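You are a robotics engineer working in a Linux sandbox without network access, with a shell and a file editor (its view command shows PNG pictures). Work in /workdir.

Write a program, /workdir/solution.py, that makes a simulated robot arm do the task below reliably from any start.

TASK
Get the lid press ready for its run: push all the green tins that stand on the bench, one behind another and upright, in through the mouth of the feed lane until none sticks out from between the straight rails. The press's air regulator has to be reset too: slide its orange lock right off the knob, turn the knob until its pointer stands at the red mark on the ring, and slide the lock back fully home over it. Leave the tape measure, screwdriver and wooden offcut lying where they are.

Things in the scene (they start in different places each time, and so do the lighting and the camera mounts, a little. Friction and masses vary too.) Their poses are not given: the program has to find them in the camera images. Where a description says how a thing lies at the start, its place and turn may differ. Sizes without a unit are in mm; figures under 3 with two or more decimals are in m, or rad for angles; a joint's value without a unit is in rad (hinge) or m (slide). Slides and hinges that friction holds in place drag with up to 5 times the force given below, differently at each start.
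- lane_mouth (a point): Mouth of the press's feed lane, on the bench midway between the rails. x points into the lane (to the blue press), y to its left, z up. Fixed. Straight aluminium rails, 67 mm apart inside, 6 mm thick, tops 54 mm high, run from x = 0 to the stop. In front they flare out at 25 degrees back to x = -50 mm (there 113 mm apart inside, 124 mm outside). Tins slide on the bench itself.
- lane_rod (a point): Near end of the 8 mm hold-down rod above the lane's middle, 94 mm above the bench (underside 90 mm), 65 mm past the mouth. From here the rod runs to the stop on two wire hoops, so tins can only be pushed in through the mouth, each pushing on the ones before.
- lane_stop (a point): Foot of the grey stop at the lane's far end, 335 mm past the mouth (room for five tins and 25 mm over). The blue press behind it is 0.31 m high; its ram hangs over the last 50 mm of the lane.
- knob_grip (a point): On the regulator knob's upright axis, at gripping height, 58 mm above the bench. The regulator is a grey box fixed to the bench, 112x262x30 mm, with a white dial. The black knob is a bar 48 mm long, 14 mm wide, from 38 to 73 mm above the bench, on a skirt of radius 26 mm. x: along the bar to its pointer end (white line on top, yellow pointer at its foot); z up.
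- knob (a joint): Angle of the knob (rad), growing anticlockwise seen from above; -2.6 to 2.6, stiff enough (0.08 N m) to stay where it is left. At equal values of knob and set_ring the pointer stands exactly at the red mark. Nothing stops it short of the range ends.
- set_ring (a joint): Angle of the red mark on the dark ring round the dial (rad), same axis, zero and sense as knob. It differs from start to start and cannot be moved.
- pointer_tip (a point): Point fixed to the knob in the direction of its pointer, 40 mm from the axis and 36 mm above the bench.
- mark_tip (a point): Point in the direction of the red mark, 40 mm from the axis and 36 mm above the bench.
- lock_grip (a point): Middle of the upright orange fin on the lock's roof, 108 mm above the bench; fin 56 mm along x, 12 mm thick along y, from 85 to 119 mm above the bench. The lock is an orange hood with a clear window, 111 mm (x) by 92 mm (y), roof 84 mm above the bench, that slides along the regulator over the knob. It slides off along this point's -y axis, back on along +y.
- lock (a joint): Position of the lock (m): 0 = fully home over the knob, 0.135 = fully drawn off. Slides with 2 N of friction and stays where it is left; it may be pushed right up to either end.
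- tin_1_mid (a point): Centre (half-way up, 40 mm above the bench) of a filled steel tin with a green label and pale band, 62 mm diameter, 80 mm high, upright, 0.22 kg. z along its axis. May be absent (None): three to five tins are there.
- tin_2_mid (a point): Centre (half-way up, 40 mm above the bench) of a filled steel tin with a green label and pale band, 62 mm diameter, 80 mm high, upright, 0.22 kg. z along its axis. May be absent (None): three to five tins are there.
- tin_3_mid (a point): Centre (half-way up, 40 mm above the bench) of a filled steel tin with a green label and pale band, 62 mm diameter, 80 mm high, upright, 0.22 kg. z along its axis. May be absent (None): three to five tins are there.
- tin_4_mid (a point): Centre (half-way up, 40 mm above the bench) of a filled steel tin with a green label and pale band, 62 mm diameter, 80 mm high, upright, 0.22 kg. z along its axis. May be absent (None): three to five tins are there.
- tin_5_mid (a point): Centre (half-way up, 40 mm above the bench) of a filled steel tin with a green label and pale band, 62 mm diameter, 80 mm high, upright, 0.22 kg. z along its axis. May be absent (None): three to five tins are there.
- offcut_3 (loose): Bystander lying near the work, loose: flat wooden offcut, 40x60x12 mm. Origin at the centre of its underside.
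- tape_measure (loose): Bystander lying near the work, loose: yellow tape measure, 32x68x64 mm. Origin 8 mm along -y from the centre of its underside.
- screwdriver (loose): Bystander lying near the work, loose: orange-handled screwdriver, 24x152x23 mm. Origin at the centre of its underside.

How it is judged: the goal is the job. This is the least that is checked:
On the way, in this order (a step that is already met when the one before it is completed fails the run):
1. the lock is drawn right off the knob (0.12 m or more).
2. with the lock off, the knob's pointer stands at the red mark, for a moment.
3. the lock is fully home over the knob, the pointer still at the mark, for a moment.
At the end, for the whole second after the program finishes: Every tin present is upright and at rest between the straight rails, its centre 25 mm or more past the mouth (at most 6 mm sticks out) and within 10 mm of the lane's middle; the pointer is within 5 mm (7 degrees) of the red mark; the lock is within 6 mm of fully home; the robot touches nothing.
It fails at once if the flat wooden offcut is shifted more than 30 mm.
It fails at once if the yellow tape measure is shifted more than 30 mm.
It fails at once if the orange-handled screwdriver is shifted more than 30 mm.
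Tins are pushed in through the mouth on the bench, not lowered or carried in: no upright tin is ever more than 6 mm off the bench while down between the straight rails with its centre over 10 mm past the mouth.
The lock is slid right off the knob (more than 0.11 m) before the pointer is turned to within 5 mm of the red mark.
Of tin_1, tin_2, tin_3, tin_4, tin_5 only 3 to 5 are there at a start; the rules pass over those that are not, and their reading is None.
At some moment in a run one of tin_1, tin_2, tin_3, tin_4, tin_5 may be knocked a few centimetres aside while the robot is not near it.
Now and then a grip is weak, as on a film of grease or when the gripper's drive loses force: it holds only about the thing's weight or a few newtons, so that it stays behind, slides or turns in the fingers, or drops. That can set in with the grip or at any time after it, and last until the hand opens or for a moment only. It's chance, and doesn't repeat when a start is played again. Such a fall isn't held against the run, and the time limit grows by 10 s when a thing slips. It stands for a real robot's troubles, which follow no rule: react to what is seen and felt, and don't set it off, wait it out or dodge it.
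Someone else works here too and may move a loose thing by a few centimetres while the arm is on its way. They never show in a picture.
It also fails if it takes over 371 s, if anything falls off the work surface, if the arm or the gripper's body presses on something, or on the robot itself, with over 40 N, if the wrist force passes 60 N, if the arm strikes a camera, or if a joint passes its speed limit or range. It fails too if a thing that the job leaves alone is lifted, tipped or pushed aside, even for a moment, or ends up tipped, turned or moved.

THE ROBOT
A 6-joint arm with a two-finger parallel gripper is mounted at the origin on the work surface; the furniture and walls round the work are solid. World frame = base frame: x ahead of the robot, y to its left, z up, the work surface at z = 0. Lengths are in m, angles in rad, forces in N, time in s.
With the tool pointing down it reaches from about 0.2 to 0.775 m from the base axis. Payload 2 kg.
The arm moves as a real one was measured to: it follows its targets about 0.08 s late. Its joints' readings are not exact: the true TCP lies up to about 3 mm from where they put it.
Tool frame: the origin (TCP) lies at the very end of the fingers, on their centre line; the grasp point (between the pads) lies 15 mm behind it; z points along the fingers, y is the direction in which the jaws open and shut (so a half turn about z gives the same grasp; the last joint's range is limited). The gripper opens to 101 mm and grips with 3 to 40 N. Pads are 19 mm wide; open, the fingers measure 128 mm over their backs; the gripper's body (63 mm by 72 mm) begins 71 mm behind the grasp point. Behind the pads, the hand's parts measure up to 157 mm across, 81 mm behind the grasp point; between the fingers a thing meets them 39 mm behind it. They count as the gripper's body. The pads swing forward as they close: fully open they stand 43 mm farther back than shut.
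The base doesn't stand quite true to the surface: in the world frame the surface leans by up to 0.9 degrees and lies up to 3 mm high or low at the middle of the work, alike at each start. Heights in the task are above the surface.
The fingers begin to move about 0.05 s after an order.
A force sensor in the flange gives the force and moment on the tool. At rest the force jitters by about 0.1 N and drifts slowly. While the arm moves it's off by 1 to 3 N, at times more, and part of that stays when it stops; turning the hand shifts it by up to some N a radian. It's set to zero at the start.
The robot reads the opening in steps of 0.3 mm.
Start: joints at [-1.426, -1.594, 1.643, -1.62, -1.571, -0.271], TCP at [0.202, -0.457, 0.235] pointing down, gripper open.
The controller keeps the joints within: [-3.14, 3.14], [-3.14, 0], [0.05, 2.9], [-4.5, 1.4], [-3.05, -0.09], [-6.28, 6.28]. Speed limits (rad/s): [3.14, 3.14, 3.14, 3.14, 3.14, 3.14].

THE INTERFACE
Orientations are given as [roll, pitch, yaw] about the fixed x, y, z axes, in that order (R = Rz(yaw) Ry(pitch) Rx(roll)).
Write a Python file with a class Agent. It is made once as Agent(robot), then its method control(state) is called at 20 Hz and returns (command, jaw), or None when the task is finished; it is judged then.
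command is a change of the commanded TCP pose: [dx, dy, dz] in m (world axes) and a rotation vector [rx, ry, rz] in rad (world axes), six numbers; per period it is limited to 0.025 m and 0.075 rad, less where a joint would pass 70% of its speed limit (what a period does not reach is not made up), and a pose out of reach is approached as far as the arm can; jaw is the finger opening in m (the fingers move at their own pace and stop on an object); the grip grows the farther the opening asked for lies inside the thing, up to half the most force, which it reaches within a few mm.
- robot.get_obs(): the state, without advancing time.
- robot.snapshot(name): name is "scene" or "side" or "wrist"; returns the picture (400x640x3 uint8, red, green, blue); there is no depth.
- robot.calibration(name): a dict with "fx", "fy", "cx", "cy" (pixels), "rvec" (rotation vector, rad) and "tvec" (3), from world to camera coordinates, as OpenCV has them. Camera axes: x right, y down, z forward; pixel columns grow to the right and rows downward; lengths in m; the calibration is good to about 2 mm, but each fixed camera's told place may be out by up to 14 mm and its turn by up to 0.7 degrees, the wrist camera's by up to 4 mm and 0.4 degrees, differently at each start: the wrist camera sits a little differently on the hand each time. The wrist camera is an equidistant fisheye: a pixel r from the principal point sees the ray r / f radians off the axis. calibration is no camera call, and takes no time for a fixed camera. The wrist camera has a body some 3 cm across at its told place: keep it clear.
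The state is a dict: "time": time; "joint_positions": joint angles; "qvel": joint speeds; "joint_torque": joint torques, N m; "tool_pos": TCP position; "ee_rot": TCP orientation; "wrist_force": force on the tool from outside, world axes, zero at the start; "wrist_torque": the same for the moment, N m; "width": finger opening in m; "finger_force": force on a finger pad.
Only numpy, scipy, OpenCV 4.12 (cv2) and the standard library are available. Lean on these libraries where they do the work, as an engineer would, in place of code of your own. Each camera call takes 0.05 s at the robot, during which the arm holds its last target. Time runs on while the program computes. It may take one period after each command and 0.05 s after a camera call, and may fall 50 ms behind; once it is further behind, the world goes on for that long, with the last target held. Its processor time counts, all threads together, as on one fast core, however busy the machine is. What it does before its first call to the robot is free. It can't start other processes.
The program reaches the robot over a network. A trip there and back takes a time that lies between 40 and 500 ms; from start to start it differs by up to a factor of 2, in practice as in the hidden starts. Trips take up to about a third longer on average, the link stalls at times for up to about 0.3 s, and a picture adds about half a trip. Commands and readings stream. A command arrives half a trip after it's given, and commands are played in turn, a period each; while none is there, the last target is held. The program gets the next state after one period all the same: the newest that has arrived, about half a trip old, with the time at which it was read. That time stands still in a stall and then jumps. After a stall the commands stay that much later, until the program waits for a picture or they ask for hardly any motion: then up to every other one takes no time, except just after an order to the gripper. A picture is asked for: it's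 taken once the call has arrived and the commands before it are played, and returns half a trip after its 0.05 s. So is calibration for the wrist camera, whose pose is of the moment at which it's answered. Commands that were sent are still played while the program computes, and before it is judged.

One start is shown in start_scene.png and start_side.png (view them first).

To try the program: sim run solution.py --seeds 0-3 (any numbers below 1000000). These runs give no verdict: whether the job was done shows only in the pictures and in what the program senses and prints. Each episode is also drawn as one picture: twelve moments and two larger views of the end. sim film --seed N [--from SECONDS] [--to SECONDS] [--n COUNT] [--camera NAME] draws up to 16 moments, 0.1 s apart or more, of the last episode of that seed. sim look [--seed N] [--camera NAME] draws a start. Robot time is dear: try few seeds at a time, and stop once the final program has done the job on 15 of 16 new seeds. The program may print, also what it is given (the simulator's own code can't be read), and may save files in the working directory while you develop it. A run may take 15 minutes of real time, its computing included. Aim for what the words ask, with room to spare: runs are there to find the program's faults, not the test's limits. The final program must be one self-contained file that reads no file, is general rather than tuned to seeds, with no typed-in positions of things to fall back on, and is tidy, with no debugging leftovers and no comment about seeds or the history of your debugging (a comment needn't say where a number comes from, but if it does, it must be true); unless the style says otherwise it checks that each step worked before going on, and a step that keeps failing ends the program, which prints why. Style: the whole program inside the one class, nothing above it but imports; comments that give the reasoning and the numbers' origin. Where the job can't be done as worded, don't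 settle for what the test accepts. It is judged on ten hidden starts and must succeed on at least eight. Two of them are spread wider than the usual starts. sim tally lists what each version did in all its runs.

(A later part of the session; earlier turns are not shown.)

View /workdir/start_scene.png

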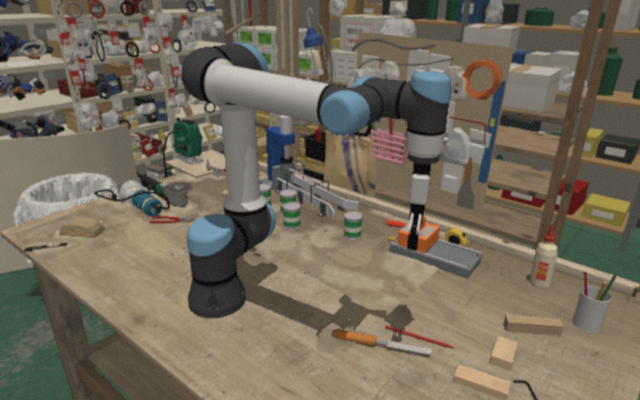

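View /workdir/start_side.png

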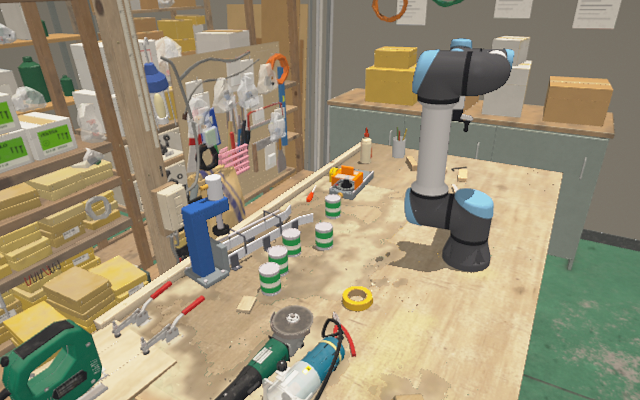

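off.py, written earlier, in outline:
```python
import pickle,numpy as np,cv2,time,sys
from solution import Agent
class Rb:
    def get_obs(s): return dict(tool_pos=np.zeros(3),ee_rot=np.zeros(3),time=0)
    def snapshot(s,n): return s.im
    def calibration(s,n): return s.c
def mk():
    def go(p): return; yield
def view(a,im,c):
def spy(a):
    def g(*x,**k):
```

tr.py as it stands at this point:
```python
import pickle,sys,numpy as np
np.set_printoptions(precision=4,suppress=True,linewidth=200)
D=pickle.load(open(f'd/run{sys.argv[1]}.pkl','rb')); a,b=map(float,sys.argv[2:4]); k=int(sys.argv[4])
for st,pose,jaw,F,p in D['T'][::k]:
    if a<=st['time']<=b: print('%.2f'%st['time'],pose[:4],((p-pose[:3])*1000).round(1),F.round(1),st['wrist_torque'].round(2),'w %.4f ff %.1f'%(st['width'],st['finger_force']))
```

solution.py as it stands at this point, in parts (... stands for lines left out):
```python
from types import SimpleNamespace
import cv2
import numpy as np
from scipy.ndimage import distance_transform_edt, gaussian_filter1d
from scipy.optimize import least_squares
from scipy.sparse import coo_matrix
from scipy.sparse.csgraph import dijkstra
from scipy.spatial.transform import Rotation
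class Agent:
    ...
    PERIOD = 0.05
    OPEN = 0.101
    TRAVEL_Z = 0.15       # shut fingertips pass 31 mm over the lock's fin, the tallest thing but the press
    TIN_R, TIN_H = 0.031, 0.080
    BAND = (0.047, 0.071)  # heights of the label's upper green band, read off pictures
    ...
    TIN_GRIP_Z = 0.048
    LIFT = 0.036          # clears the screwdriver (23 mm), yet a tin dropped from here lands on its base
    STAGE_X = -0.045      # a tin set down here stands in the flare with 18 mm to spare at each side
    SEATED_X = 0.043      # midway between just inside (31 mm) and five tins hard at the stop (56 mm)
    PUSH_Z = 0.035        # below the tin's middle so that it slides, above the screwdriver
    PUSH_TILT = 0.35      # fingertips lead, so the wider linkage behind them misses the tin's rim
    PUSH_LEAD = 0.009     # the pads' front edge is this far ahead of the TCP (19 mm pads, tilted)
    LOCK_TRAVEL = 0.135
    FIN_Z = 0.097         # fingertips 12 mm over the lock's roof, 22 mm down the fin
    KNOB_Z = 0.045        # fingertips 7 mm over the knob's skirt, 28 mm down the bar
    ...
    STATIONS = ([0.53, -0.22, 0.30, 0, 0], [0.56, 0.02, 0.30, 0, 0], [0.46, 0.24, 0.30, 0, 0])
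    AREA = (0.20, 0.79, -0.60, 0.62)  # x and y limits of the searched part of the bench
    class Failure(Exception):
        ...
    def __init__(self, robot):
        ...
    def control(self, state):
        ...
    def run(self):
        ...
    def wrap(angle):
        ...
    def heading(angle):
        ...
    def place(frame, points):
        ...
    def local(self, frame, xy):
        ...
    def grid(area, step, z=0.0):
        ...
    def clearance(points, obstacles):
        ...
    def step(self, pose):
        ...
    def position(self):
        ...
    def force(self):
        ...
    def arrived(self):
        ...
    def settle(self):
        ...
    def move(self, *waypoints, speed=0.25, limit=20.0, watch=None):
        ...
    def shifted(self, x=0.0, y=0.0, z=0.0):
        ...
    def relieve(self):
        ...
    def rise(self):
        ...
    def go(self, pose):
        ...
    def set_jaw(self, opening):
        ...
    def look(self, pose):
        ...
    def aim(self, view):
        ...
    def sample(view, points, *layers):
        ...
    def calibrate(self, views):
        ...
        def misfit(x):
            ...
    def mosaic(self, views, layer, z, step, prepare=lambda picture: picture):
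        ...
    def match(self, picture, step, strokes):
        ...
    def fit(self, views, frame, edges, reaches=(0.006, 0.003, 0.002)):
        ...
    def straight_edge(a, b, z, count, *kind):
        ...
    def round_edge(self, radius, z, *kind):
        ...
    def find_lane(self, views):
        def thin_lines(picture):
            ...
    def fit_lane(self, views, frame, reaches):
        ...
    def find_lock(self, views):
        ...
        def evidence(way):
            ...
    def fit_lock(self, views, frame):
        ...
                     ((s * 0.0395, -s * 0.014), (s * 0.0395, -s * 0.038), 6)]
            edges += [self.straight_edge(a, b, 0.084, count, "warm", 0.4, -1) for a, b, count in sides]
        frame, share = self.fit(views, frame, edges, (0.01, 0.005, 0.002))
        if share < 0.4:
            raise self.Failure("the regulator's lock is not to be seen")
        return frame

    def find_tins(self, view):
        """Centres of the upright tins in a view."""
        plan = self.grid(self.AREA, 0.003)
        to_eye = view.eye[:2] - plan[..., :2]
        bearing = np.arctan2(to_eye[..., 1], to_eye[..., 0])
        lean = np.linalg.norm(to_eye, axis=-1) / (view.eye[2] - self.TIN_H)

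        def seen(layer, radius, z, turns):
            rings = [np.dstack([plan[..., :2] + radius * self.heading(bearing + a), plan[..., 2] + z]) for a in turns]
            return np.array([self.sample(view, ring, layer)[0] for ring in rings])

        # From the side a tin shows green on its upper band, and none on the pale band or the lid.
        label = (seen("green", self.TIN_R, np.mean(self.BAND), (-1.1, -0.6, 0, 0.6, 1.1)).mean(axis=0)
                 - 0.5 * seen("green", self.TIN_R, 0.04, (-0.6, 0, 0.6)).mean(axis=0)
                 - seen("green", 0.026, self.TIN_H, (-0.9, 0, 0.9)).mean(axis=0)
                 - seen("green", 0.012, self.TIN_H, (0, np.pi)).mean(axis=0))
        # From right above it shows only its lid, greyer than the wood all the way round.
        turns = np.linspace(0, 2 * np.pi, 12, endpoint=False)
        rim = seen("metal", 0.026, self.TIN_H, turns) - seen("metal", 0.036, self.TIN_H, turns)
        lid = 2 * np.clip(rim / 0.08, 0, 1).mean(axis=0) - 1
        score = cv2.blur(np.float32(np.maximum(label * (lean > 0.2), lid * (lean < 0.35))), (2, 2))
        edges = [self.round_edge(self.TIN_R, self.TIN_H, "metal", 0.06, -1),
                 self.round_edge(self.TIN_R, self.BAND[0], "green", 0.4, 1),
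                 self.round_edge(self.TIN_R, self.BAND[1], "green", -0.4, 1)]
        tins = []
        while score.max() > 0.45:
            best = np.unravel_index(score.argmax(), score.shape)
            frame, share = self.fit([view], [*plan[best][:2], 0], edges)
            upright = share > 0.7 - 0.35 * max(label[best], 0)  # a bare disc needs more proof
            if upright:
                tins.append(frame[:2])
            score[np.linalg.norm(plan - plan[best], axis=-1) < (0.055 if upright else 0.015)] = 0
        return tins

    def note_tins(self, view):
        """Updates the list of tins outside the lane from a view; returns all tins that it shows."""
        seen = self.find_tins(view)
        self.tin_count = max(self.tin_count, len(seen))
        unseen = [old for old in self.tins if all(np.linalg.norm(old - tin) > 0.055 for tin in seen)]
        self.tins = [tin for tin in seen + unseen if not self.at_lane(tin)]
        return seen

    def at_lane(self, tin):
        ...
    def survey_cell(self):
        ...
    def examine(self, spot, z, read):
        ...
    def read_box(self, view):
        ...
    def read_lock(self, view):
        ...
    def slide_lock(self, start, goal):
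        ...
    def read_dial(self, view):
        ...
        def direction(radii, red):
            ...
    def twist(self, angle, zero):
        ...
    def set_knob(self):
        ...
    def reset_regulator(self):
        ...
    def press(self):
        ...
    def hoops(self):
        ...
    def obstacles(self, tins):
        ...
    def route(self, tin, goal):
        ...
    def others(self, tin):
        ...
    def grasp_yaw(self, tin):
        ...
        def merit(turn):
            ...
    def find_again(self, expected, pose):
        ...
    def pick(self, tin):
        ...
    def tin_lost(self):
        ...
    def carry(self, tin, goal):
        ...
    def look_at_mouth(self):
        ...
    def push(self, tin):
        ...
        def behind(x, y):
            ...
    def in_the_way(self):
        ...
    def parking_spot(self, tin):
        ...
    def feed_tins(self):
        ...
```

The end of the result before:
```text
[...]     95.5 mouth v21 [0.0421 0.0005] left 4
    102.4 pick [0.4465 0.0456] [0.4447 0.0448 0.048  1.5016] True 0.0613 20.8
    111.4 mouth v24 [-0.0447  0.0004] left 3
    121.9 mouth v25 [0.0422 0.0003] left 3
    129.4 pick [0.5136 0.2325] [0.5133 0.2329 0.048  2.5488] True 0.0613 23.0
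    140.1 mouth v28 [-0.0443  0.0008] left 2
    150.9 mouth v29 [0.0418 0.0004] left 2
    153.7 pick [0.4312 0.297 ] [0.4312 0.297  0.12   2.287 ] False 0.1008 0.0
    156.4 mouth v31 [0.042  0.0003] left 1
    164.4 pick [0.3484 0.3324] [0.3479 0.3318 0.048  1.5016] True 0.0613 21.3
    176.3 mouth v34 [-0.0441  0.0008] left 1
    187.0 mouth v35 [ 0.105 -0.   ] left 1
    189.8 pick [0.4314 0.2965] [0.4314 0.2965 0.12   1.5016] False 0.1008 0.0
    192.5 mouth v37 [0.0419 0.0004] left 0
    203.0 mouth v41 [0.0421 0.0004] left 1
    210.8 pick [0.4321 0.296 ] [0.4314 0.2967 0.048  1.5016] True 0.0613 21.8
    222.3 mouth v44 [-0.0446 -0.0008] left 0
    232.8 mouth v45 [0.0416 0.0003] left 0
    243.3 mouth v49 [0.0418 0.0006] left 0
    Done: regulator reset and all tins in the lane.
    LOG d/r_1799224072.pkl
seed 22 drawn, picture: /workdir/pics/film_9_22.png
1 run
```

```bash
cd /workdir; cat > t7.py <<'E'
from off import *
np.set_printoptions(precision=3,suppress=True,linewidth=200)
O=[]
for n,i in ((8,14),(36,19),(22,30),(22,35),(22,36),(8,5)):
    a,V,D=loadrun(n); spy(a); v=V[i]; print(n,i,a.find_tins(v),a.shares)
    s=np.s_[:320,120:520]
    O.append(np.hstack([v.image[s][...,::-1],*[cv2.cvtColor(np.uint8(np.clip(x[s],0,1)*255),cv2.COLOR_GRAY2BGR) for x in (v.green,v.metal+.8,v.clear)]]))
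cv2.imwrite('m.png',np.vstack(O))
E
python3 t7.py
```

View /workdir/m.png

```text
8 14 [] []
36 19 [array([0.629, 0.094])] [0.74]
22 30 [array([0.348, 0.332])] [1.0]
22 35 [array([0.634, 0.122])] [0.47, 0.52]
22 36 [array([0.643, 0.244]), array([0.639, 0.183])] [0.66, 0.7]
8 5 [array([0.417, 0.113])] [0.73, 0.24, 0.0, 0.31, 0.29]
```

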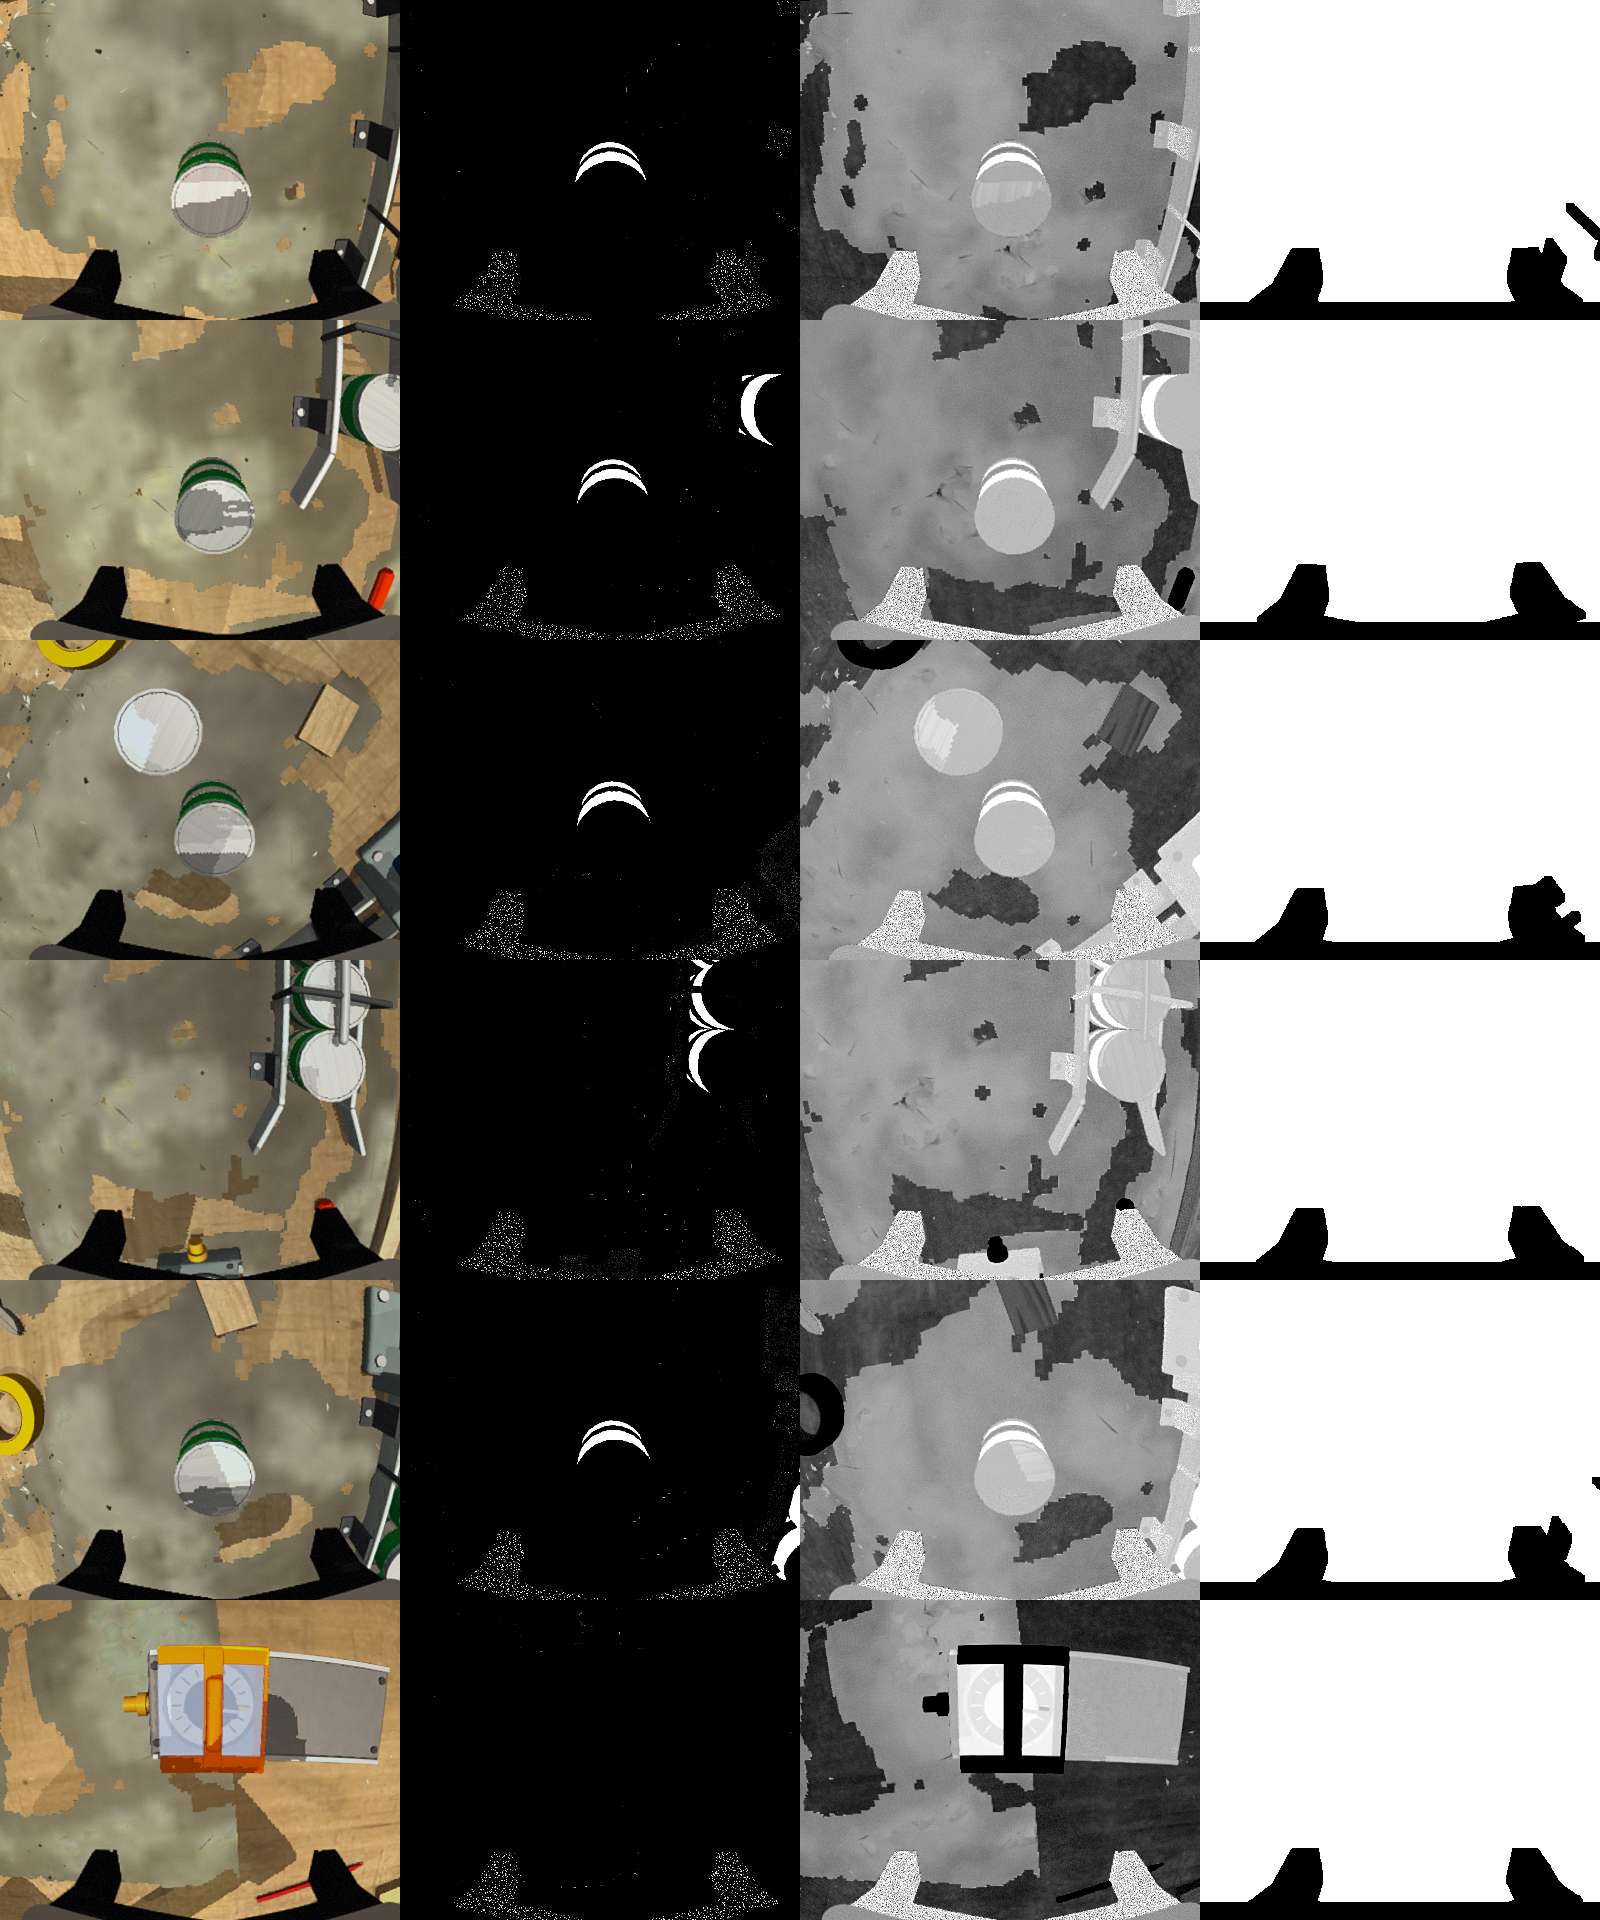

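```bash
cd /workdir; python3 - <<'E'
t=open('solution.py').read()
def between(a,b,new):
    global t
    i=t.index(a); j=t.index(b,i); t=t[:i]+new+t[j:]
between('    def find_tins(self','    def note_tins','''    def tin_scores(self, view, plan):
        """How much a tin standing at each spot of a plan would look like the view (1 at best),
        judged by its label and judged by its lid."""
        to_eye = view.eye[:2] - plan[..., :2]
        bearing, distance = np.arctan2(to_eye[..., 1], to_eye[..., 0]), np.linalg.norm(to_eye, axis=-1)
        lean = (distance - self.TIN_R) / (view.eye[2] - self.TIN_H)
        shown = np.arccos(self.TIN_R / np.maximum(distance, self.TIN_R))  # half the wall that is in view

        def seen(layer, radius, z, turns):
            rings = [np.dstack([plan[..., :2] + radius * self.heading(bearing + a), plan[..., 2] + z]) for a in turns]
            return np.array([self.sample(view, ring, layer)[0] for ring in rings])

        # From the side a tin shows green on its upper band, and none on the pale band or the lid.
        label = (seen("green", self.TIN_R, np.mean(self.BAND), [k * shown for k in (-0.7, -0.35, 0, 0.35, 0.7)]).mean(0)
                 - 0.4 * seen("green", self.TIN_R, 0.039, [k * shown for k in (-0.3, 0, 0.3)]).mean(0)
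                 - seen("green", 0.028, self.TIN_H, (-0.9, 0, 0.9)).mean(0)
                 - seen("green", 0.018, self.TIN_H, (0, np.pi)).mean(0))
        # From right above it shows only its lid, greyer than the wood all the way round.
        turns = np.linspace(0, 2 * np.pi, 12, endpoint=False)
        rim = seen("metal", 0.026, self.TIN_H, turns) - seen("metal", 0.036, self.TIN_H, turns)
        lid = 2 * np.clip(rim / 0.06, 0, 1).mean(0) - 1
        return label * (lean > 0.1), lid * (lean < 0.2)

    def find_tins(self, view):
        """Centres of the upright tins in a view: a 3 mm search, a 1 mm search, then an edge fit."""
        plan = self.grid(self.AREA, 0.003)
        score = np.maximum(*self.tin_scores(view, plan))
        edges = [self.round_edge(self.TIN_R, self.TIN_H, "metal", 0.05, -1),
                 self.round_edge(self.TIN_R, self.BAND[0], "green", 0.4, 1),
                 self.round_edge(self.TIN_R, self.BAND[1], "green", -0.4, 1)]
        tins = []
        while score.max() > 0.4:
            guess = plan.reshape(-1, 3)[score.argmax()]
            close = guess + self.grid((-0.005, 0.0051, -0.005, 0.0051), 0.001)
            label, lid = self.tin_scores(view, close)
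            best = np.maximum(label, lid).argmax()
            frame, share = self.fit([view], close.reshape(-1, 3)[best], edges, (0.004, 0.003, 0.002))
            upright = share > 0.7 - 0.4 * max(label.flat[best], 0)  # a bare disc needs more proof
            if upright:
                tins.append(frame[:2])
            score[np.linalg.norm(plan - guess, axis=-1) < (0.052 if upright else 0.012)] = 0
        return tins

''')
open('solution.py','w').write(t)
E
cat > t8.py <<'E'
from off import *
np.set_printoptions(precision=3,suppress=True,linewidth=200)
for n in sys.argv[1:]:
    a,V,D=loadrun(n); spy(a); O=[]
    f=a.tin_scores; lab=[]
    def g(v,p):
        r=f(v,p)
        if p.shape[0]<20: b=np.maximum(*r).argmax(); lab.append(round(float(r[0].flat[b]),2))
        return r
    a.tin_scores=g
    for i,v in enumerate(V):
        a.shares=[]; lab.clear(); r=a.find_tins(v); m=v.image[...,::-1].copy()
        for t in r:
            P=np.c_[t+.031*a.heading(np.linspace(0,6.28,40)),np.full(40,.08)]; ray=(P-v.eye)@v.axes; o=np.hypot(ray[:,0],ray[:,1]); k=np.arctan2(o,ray[:,2])/o
            cv2.polylines(m,[np.int32(np.c_[v.told['cx']+v.told['fx']*k*ray[:,0],v.told['cy']+v.told['fy']*k*ray[:,1]])],True,(255,0,255),3)
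        cv2.putText(m,str(i),(290,380),0,1.3,(255,255,255),3); O.append(cv2.resize(m,(272,170),interpolation=cv2.INTER_AREA))
        mar=[round(s-.7+.4*max(l,0),2) for s,l in zip(a.shares,lab)]
        w=[(l,s) for l,s,x in zip(lab,a.shares,mar) if abs(x)<.12]
        if w: print(n,i,w)
    while len(O)%7: O.append(O[0]*0)
    cv2.imwrite(f'det{n}.png',np.vstack([np.hstack(O[i:i+7]) for i in range(0,len(O),7)]))
E
python3 t8.py 1 8 36 22; python3 -c "
import cv2,numpy as np,pickle
cv2.imwrite('m.png',np.vstack([cv2.imread('det8.png')[:510],cv2.imread('det36.png')[:510],cv2.imread('det22.png')]))
D=pickle.load(open('d/run22.pkl','rb')); F=np.array([np.linalg.norm(t[3]) for t in D['T']]); print([(round(D['T'][i][0]['time'],1),F[i].round()) for i in np.nonzero(F>20)[0]])"; python3 tr.py 22 65.8 67.6 2
```

View /workdir/m.png

```text
1 8 [(1.0, 0.21), (0.8, 0.29), (0.66, 0.34)]
1 9 [(0.8, 0.34), (0.8, 0.27), (0.71, 0.34)]
1 14 [(-0.0, 0.74)]
1 36 [(0.74, 0.5), (0.74, 0.36)]
1 37 [(0.94, 0.39), (0.68, 0.35), (0.63, 0.34)]
8 5 [(0.6, 0.35)]
8 7 [(0.62, 0.34), (0.8, 0.27), (0.6, 0.39)]
8 10 [(0.69, 0.41), (0.62, 0.38)]
8 11 [(0.8, 0.29)]
22 5 [(0.55, 0.39)]
22 6 [(0.76, 0.3)]
22 8 [(0.8, 0.38)]
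22 9 [(0.8, 0.36)]
22 38 [(0.6, 0.44)]
22 39 [(0.64, 0.44), (0.72, 0.49)]
22 46 [(0.88, 0.27), (0.8, 0.47), (0.6, 0.46)]
[(27.5, np.float64(20.0)), (27.6, np.float64(22.0)), (53.7, np.float64(20.0)), (53.8, np.float64(21.0)), (220.0, np.float64(28.0)), (220.0, np.float64(27.0)), (220.1, np.float64(27.0)), (220.1, np.float64(28.0)), (220.2, np.float64(35.0))]
65.81 [ 0.5708 -0.0946  0.048   1.5016] [-0.  0. -0.] [ 1.5  0.7 -0.1] [ 0.01 -0.05 -0.1 ] w 0.0807 ff 0.0
65.91 [ 0.5708 -0.0946  0.048   1.5016] [-0.  0. -0.] [ 1.4  0.4 -0. ] [ 0.03 -0.04 -0.09] w 0.0667 ff 0.0
66.01 [ 0.5708 -0.0946  0.048   1.5016] [ 0.2 -0.1  0.3] [1.6 0.7 3.4] [ 0.1  -0.   -0.09] w 0.0613 ff 22.4
66.11 [ 0.5708 -0.0946  0.0489  1.5016] [ 0.2 -0.1 -0.6] [1.5 0.6 3.1] [ 0.06 -0.01 -0.1 ] w 0.0613 ff 22.4
66.20 [ 0.5708 -0.0946  0.0534  1.5016] [ 0.2 -0.1 -5.2] [2.  0.3 0.8] [-0.03 -0.28 -0.1 ] w 0.0613 ff 16.4
66.29 [ 0.5708 -0.0946  0.0606  1.5016] [  0.2  -0.1 -12.4] [1.8 0.4 1.1] [ 0.   -0.25 -0.1 ] w 0.0613 ff 14.6
66.42 [ 0.5708 -0.0946  0.0678  1.5016] [ -0.2   0.1 -18.5] [ 1.6  1.1 -1.6] [ 0.02 -0.14 -0.09] w 0.0613 ff 14.0
66.53 [ 0.5708 -0.0946  0.075   1.5016] [ -0.2   0.1 -21. ] [ 1.   0.9 -1.8] [ 0.01 -0.08 -0.09] w 0.0613 ff 13.3
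66.62 [ 0.5708 -0.0946  0.0813  1.5016] [ -0.2   0.1 -20.3] [ 1.7  0.5 -1. ] [ 0.03  0.04 -0.12] w 0.0611 ff 14.5
66.72 [ 0.5708 -0.0946  0.084   1.5016] [ -0.1   0.  -16.4] [ 1.1  0.7 -0.8] [ 0.03  0.06 -0.12] w 0.0605 ff 14.5
66.83 [ 0.5708 -0.0946  0.0818  1.5016] [ 0.  -0.  -6.2] [0.7 0.5 0.1] [ 0.02 -0.02 -0.09] w 0.0500 ff 0.0
66.92 [ 0.5709 -0.0946  0.0766  1.5016] [-0.   0.   4.5] [1.8 0.4 0.3] [ 0.02 -0.04 -0.11] w 0.0500 ff 0.0
67.02 [ 0.5709 -0.0947  0.0729  1.5016] [ 0.   0.  10.7] [1.5 0.5 1. ] [ 0.03 -0.04 -0.08] w 0.0500 ff 0.0
67.11 [ 0.5709 -0.0947  0.0722  1.5016] [0.  0.  9.8] [1.  1.2 1.4] [ 0.04 -0.02 -0.1 ] w 0.0500 ff 0.0
67.22 [ 0.5709 -0.0947  0.0722  1.5016] [-0.1  0.   4.3] [1.6 0.2 0.8] [ 0.04 -0.03 -0.11] w 0.0500 ff 0.0
67.33 [ 0.5709 -0.0947  0.0722  1.5016] [-0.1  0.   0.8] [ 1.5  0.5 -0.1] [ 0.05 -0.04 -0.1 ] w 0.0500 ff 0.0
67.42 [ 0.5709 -0.0947  0.0722  1.5016] [ 0.2 -0.1  0.5] [-0.4  1.2  9.5] [ 0.37  0.87 -0.11] w 0.0500 ff 4.3
67.53 [ 0.5709 -0.0947  0.0722  1.5016] [ 0.2 -0.1  0.5] [-0.6  1.   8.6] [ 0.34  0.88 -0.11] w 0.0500 ff 4.1
```

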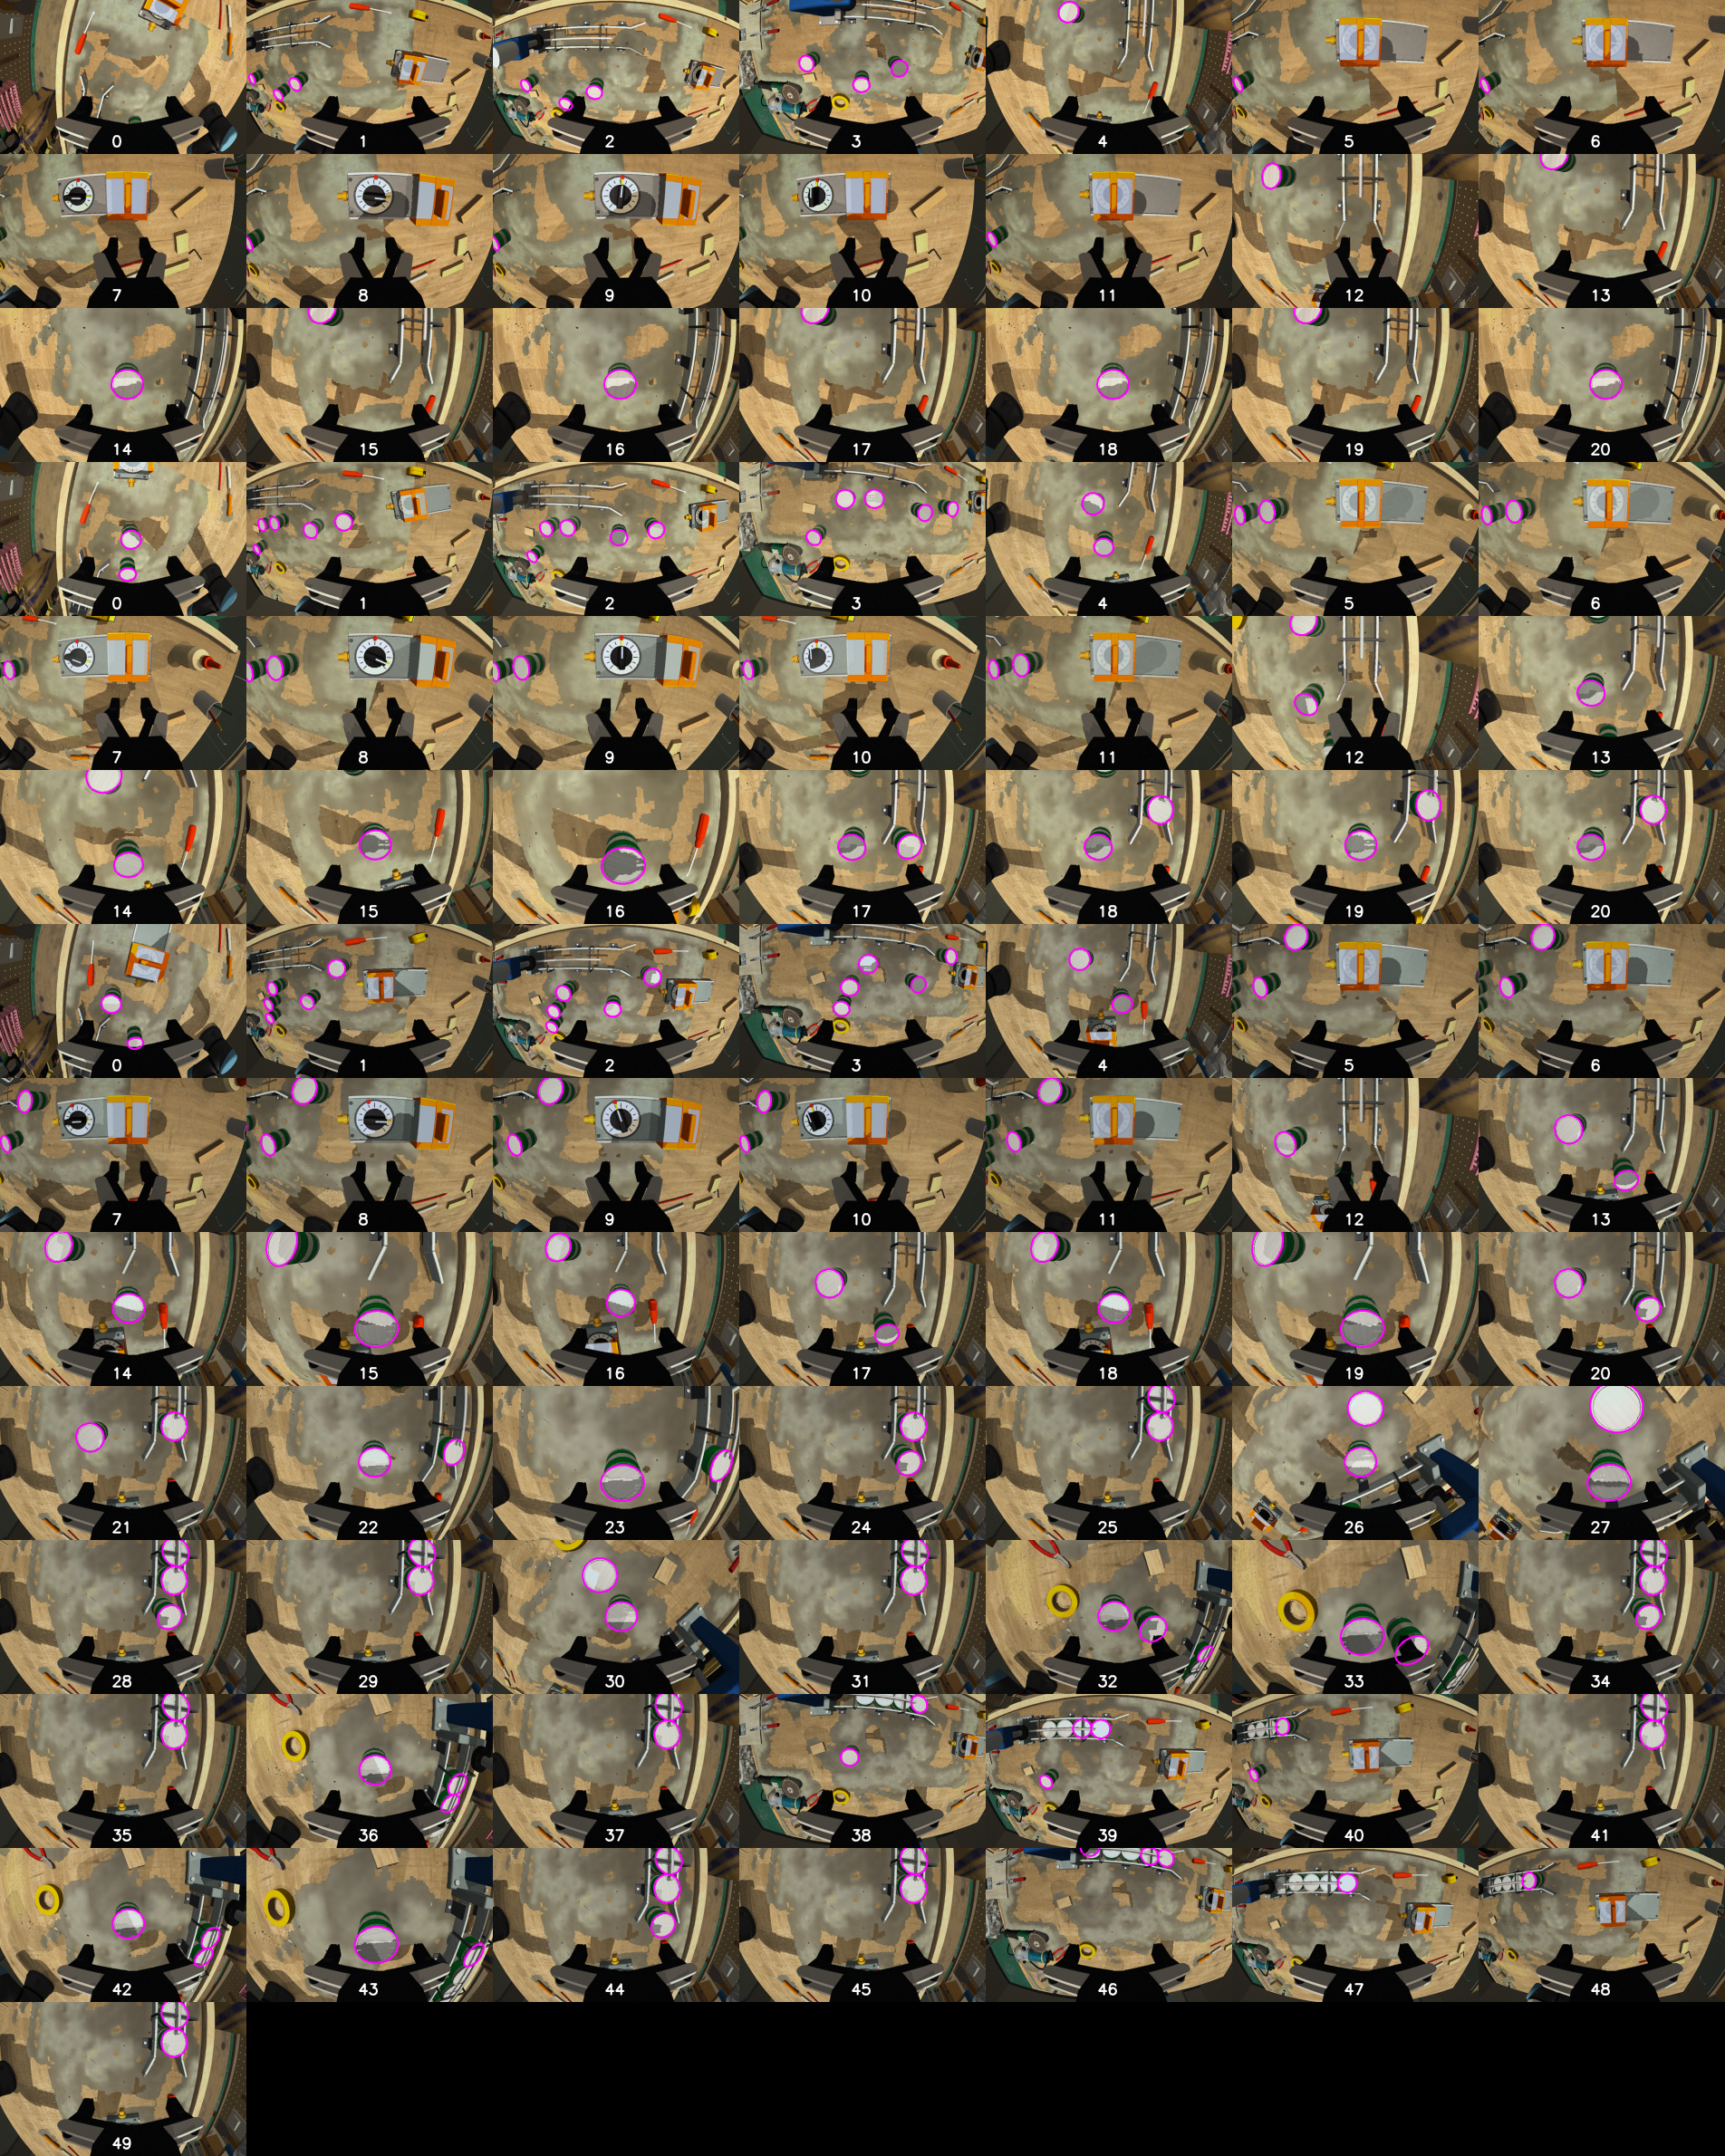

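```bash
cd /workdir; python3 tr.py 22 216 221 2; sim film --seed 22 --from 216 --to 222 --n 8 --camera wrist
```

```text
216.01 [ 0.5978 -0.0816  0.084   1.5016] [-31.7  -8.3  -0.2] [ 1.2 -0.2 -1.8] [ 0.03 -0.03 -0.09] w 0.0611 ff 27.6
216.12 [ 0.6057 -0.0742  0.084   1.5016] [-27.8 -15.5  -0.3] [ 1.  -0.7 -2.4] [-0.02 -0.03 -0.08] w 0.0611 ff 27.6
216.22 [ 0.6131 -0.0661  0.084   1.5016] [-24.7 -21.1  -0.3] [ 1.  -0.6 -1.7] [-0.07 -0.08 -0.07] w 0.0611 ff 27.6
216.31 [ 0.6188 -0.0569  0.084   1.5016] [-22.1 -25.2  -0.3] [ 1.4  0.3 -2. ] [-0.04 -0.08 -0.09] w 0.0611 ff 27.6
216.42 [ 0.6226 -0.0467  0.084   1.5016] [-17.1 -27.4  -0.3] [ 0.6  0.1 -2.1] [ 0.   -0.04 -0.07] w 0.0611 ff 27.6
216.48 [ 0.6245 -0.0381  0.084   1.5016] [-14.1 -30.7  -0.3] [ 1.6 -0.2 -2.1] [ 0.   -0.07 -0.07] w 0.0611 ff 27.6
216.61 [ 0.6242 -0.032   0.084   1.5016] [ -6.1 -25.6  -0.3] [ 1.1 -0.7 -2.5] [ 0.01 -0.08 -0.07] w 0.0611 ff 27.6
216.72 [ 0.6237 -0.0286  0.084   1.5016] [ -1.5 -18.2  -0.3] [ 1.3 -0.9 -2.2] [ 0.06 -0.08 -0.06] w 0.0611 ff 27.6
216.81 [ 0.6236 -0.0279  0.084   1.5016] [  0.4 -10.9  -0.3] [ 1.2 -0.9 -2.3] [ 0.06 -0.09 -0.05] w 0.0611 ff 27.6
216.91 [ 0.6236 -0.0279  0.084   1.5016] [ 0.4 -4.6 -0.3] [ 1.4 -0.4 -2. ] [ 0.08 -0.05 -0.08] w 0.0611 ff 27.6
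217.00 [ 0.6236 -0.0279  0.084   1.5016] [-0.  -1.2 -0.3] [ 1.5 -0.1 -2.4] [ 0.12 -0.03 -0.06] w 0.0611 ff 27.6
217.12 [ 0.6236 -0.0279  0.084   1.5016] [-0.2  0.1 -0.3] [ 1.5 -0.4 -2.3] [ 0.04 -0.04 -0.05] w 0.0611 ff 27.6
217.22 [ 0.6236 -0.0279  0.083   1.5016] [-0.2  0.1  0.7] [ 1.4 -0.3 -2.1] [ 0.02 -0.04 -0.07] w 0.0611 ff 27.6
217.30 [ 0.6236 -0.0279  0.0816  1.5016] [-0.2  0.1  2.1] [ 1.4 -0.3 -2.3] [ 0.02 -0.03 -0.07] w 0.0611 ff 27.6
217.42 [ 0.6236 -0.0279  0.0802  1.5016] [-0.2  0.   3.4] [ 1.3 -0.3 -2.1] [ 0.02 -0.04 -0.06] w 0.0611 ff 27.6
217.49 [ 0.6236 -0.0279  0.0788  1.5016] [-0.2  0.1  4.2] [ 1.5 -0.6 -1.6] [ 0.03 -0.03 -0.09] w 0.0611 ff 27.6
217.58 [ 0.6236 -0.0279  0.0774  1.5016] [-0.2  0.1  4.3] [ 1.6  0.1 -1.7] [ 0.04 -0.04 -0.1 ] w 0.0611 ff 27.6
217.68 [ 0.6236 -0.0279  0.076   1.5016] [-0.2  0.1  4.3] [ 1.  -0.1 -2.1] [ 0.04 -0.02 -0.1 ] w 0.0611 ff 27.6
217.82 [ 0.6236 -0.0279  0.0747  1.5016] [-0.2  0.1  3.9] [ 1.3 -0.4 -2.3] [ 0.03 -0.03 -0.07] w 0.0611 ff 27.6
217.92 [ 0.6236 -0.0279  0.0733  1.5016] [-0.2  0.1  3.9] [ 1.6 -0.4 -1.3] [ 0.04 -0.01 -0.09] w 0.0611 ff 27.6
218.02 [ 0.6236 -0.0279  0.0719  1.5016] [-0.2  0.1  3.9] [ 0.7  0.  -1.8] [ 0.03 -0.02 -0.08] w 0.0611 ff 27.6
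218.11 [ 0.6236 -0.0279  0.0705  1.5016] [-0.2  0.1  4. ] [ 0.3 -0.  -1.7] [ 0.02 -0.04 -0.07] w 0.0611 ff 27.6
218.22 [ 0.6236 -0.0279  0.0691  1.5016] [-0.2  0.1  3.9] [ 1.6  0.4 -1.6] [ 0.06 -0.02 -0.09] w 0.0611 ff 27.6
218.32 [ 0.6236 -0.0279  0.0677  1.5016] [-0.2  0.1  3.9] [ 1.6 -0.  -1.2] [ 0.04 -0.03 -0.09] w 0.0611 ff 27.6
218.42 [ 0.6236 -0.0279  0.0663  1.5016] [-0.2  0.1  3.9] [ 1.5  0.2 -1.4] [ 0.06 -0.01 -0.09] w 0.0611 ff 27.6
218.52 [ 0.6236 -0.0279  0.065   1.5016] [-0.2  0.1  3.9] [ 1.3 -0.  -1.7] [ 0.04 -0.01 -0.07] w 0.0611 ff 27.6
218.62 [ 0.6236 -0.0279  0.0636  1.5016] [-0.2  0.1  3.9] [ 1.4 -0.1 -1.5] [ 0.03 -0.03 -0.07] w 0.0611 ff 27.6
218.71 [ 0.6236 -0.0279  0.0622  1.5016] [-0.2  0.1  4. ] [ 1.9  0.2 -1.7] [ 0.04 -0.03 -0.09] w 0.0611 ff 27.6
218.82 [ 0.6236 -0.0279  0.0608  1.5016] [-0.2  0.1  3.9] [ 1.5 -0.2 -1.4] [ 0.06 -0.03 -0.09] w 0.0611 ff 27.6
218.92 [ 0.6236 -0.0279  0.0594  1.5016] [-0.2  0.1  3.9] [ 1.3  0.  -1.3] [ 0.04 -0.03 -0.1 ] w 0.0611 ff 27.6
218.99 [ 0.6236 -0.0279  0.058   1.5016] [-0.2  0.1  4.2] [ 1.1 -0.4 -1.7] [ 0.04 -0.03 -0.07] w 0.0611 ff 27.6
219.11 [ 0.6236 -0.0279  0.0567  1.5016] [-0.2  0.1  4. ] [ 1.4  0.  -1.5] [ 0.04 -0.03 -0.09] w 0.0611 ff 27.6
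219.22 [ 0.6236 -0.0279  0.0553  1.5016] [-0.2  0.1  3.9] [ 1.6  0.2 -1.3] [ 0.07 -0.   -0.09] w 0.0611 ff 27.6
219.31 [ 0.6236 -0.0279  0.0539  1.5016] [-0.2  0.1  4. ] [ 1.7 -0.  -1.4] [ 0.04 -0.02 -0.09] w 0.0611 ff 27.6
219.42 [ 0.6236 -0.0279  0.0525  1.5016] [-0.2  0.1  3.9] [ 1.5 -0.7 -1.8] [ 0.03 -0.02 -0.07] w 0.0611 ff 27.6
219.50 [ 0.6236 -0.0279  0.0511  1.5016] [-0.2  0.1  4.1] [ 1.4 -0.7 -1.8] [ 0.06 -0.01 -0.07] w 0.0611 ff 27.6
219.61 [ 0.6236 -0.0279  0.0497  1.5016] [-0.2  0.1  4. ] [ 1.3 -0.4 -1.3] [ 0.05 -0.02 -0.07] w 0.0611 ff 27.6
219.72 [ 0.6236 -0.0279  0.0483  1.5016] [-0.2  0.1  3.9] [ 1.6  0.3 -1.7] [ 0.04 -0.01 -0.09] w 0.0611 ff 27.6
219.75 [ 0.6236 -0.0279  0.048   1.5016] [-0.2  0.1  3.7] [ 1.9  0.2 -1.6] [ 0.06 -0.02 -0.1 ] w 0.0611 ff 27.6
219.75 [ 0.6236 -0.0279  0.048   1.5016] [-0.2  0.1  3.7] [ 1.9  0.2 -1.6] [ 0.06 -0.02 -0.1 ] w 0.0611 ff 27.6
219.99 [ 0.6236 -0.0279  0.048   1.5016] [ 0.9 -0.2  3. ] [-4.7  1.4 26.7] [ 0.49  2.52 -0.06] w 0.0611 ff 29.6
220.09 [ 0.6236 -0.0279  0.048   1.5016] [ 0.9 -0.2  3. ] [-5.4  1.7 27.9] [ 0.56  2.78 -0.08] w 0.0611 ff 29.3
220.22 [ 0.6236 -0.0279  0.048   1.5016] [ 1.1 -0.2  2.3] [ 1.3 -0.7  0.9] [-0.   -0.02 -0.07] w 0.0633 ff 0.0
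220.32 [ 0.6236 -0.0279  0.048   1.5016] [-0.   0.   0.2] [1.2 0.1 1.4] [ 0.03  0.01 -0.1 ] w 0.0755 ff 0.0
220.42 [ 0.6236 -0.0279  0.048   1.5016] [-0.  0.  0.] [ 1.1 -0.2  0.9] [ 0.04 -0.02 -0.06] w 0.0875 ff 0.0
220.51 [ 0.6236 -0.0279  0.048   1.5016] [-0.  0. -0.] [ 0.8 -0.1  0.9] [ 0.03 -0.   -0.07] w 0.0960 ff 0.0
220.62 [ 0.6236 -0.0279  0.0495  1.5016] [ 0.   0.  -1.5] [1.1 0.1 1.1] [ 0.03 -0.01 -0.08] w 0.1008 ff 0.0
220.72 [ 0.6236 -0.0279  0.057   1.5016] [-0.  0. -9.] [1.  0.  1.1] [ 0.04 -0.01 -0.07] w 0.1008 ff 0.0
220.81 [ 0.6236 -0.0279  0.0704  1.5016] [ -0.    0.  -22.4] [1.2 0.1 1.1] [ 0.04 -0.01 -0.08] w 0.1008 ff 0.0
220.92 [ 0.6236 -0.0279  0.0898  1.5016] [ -0.1   0.  -41.5] [1.  0.  0.1] [ 0.03 -0.03 -0.07] w 0.1008 ff 0.0
picture: /workdir/pics/part_0_22.png
```

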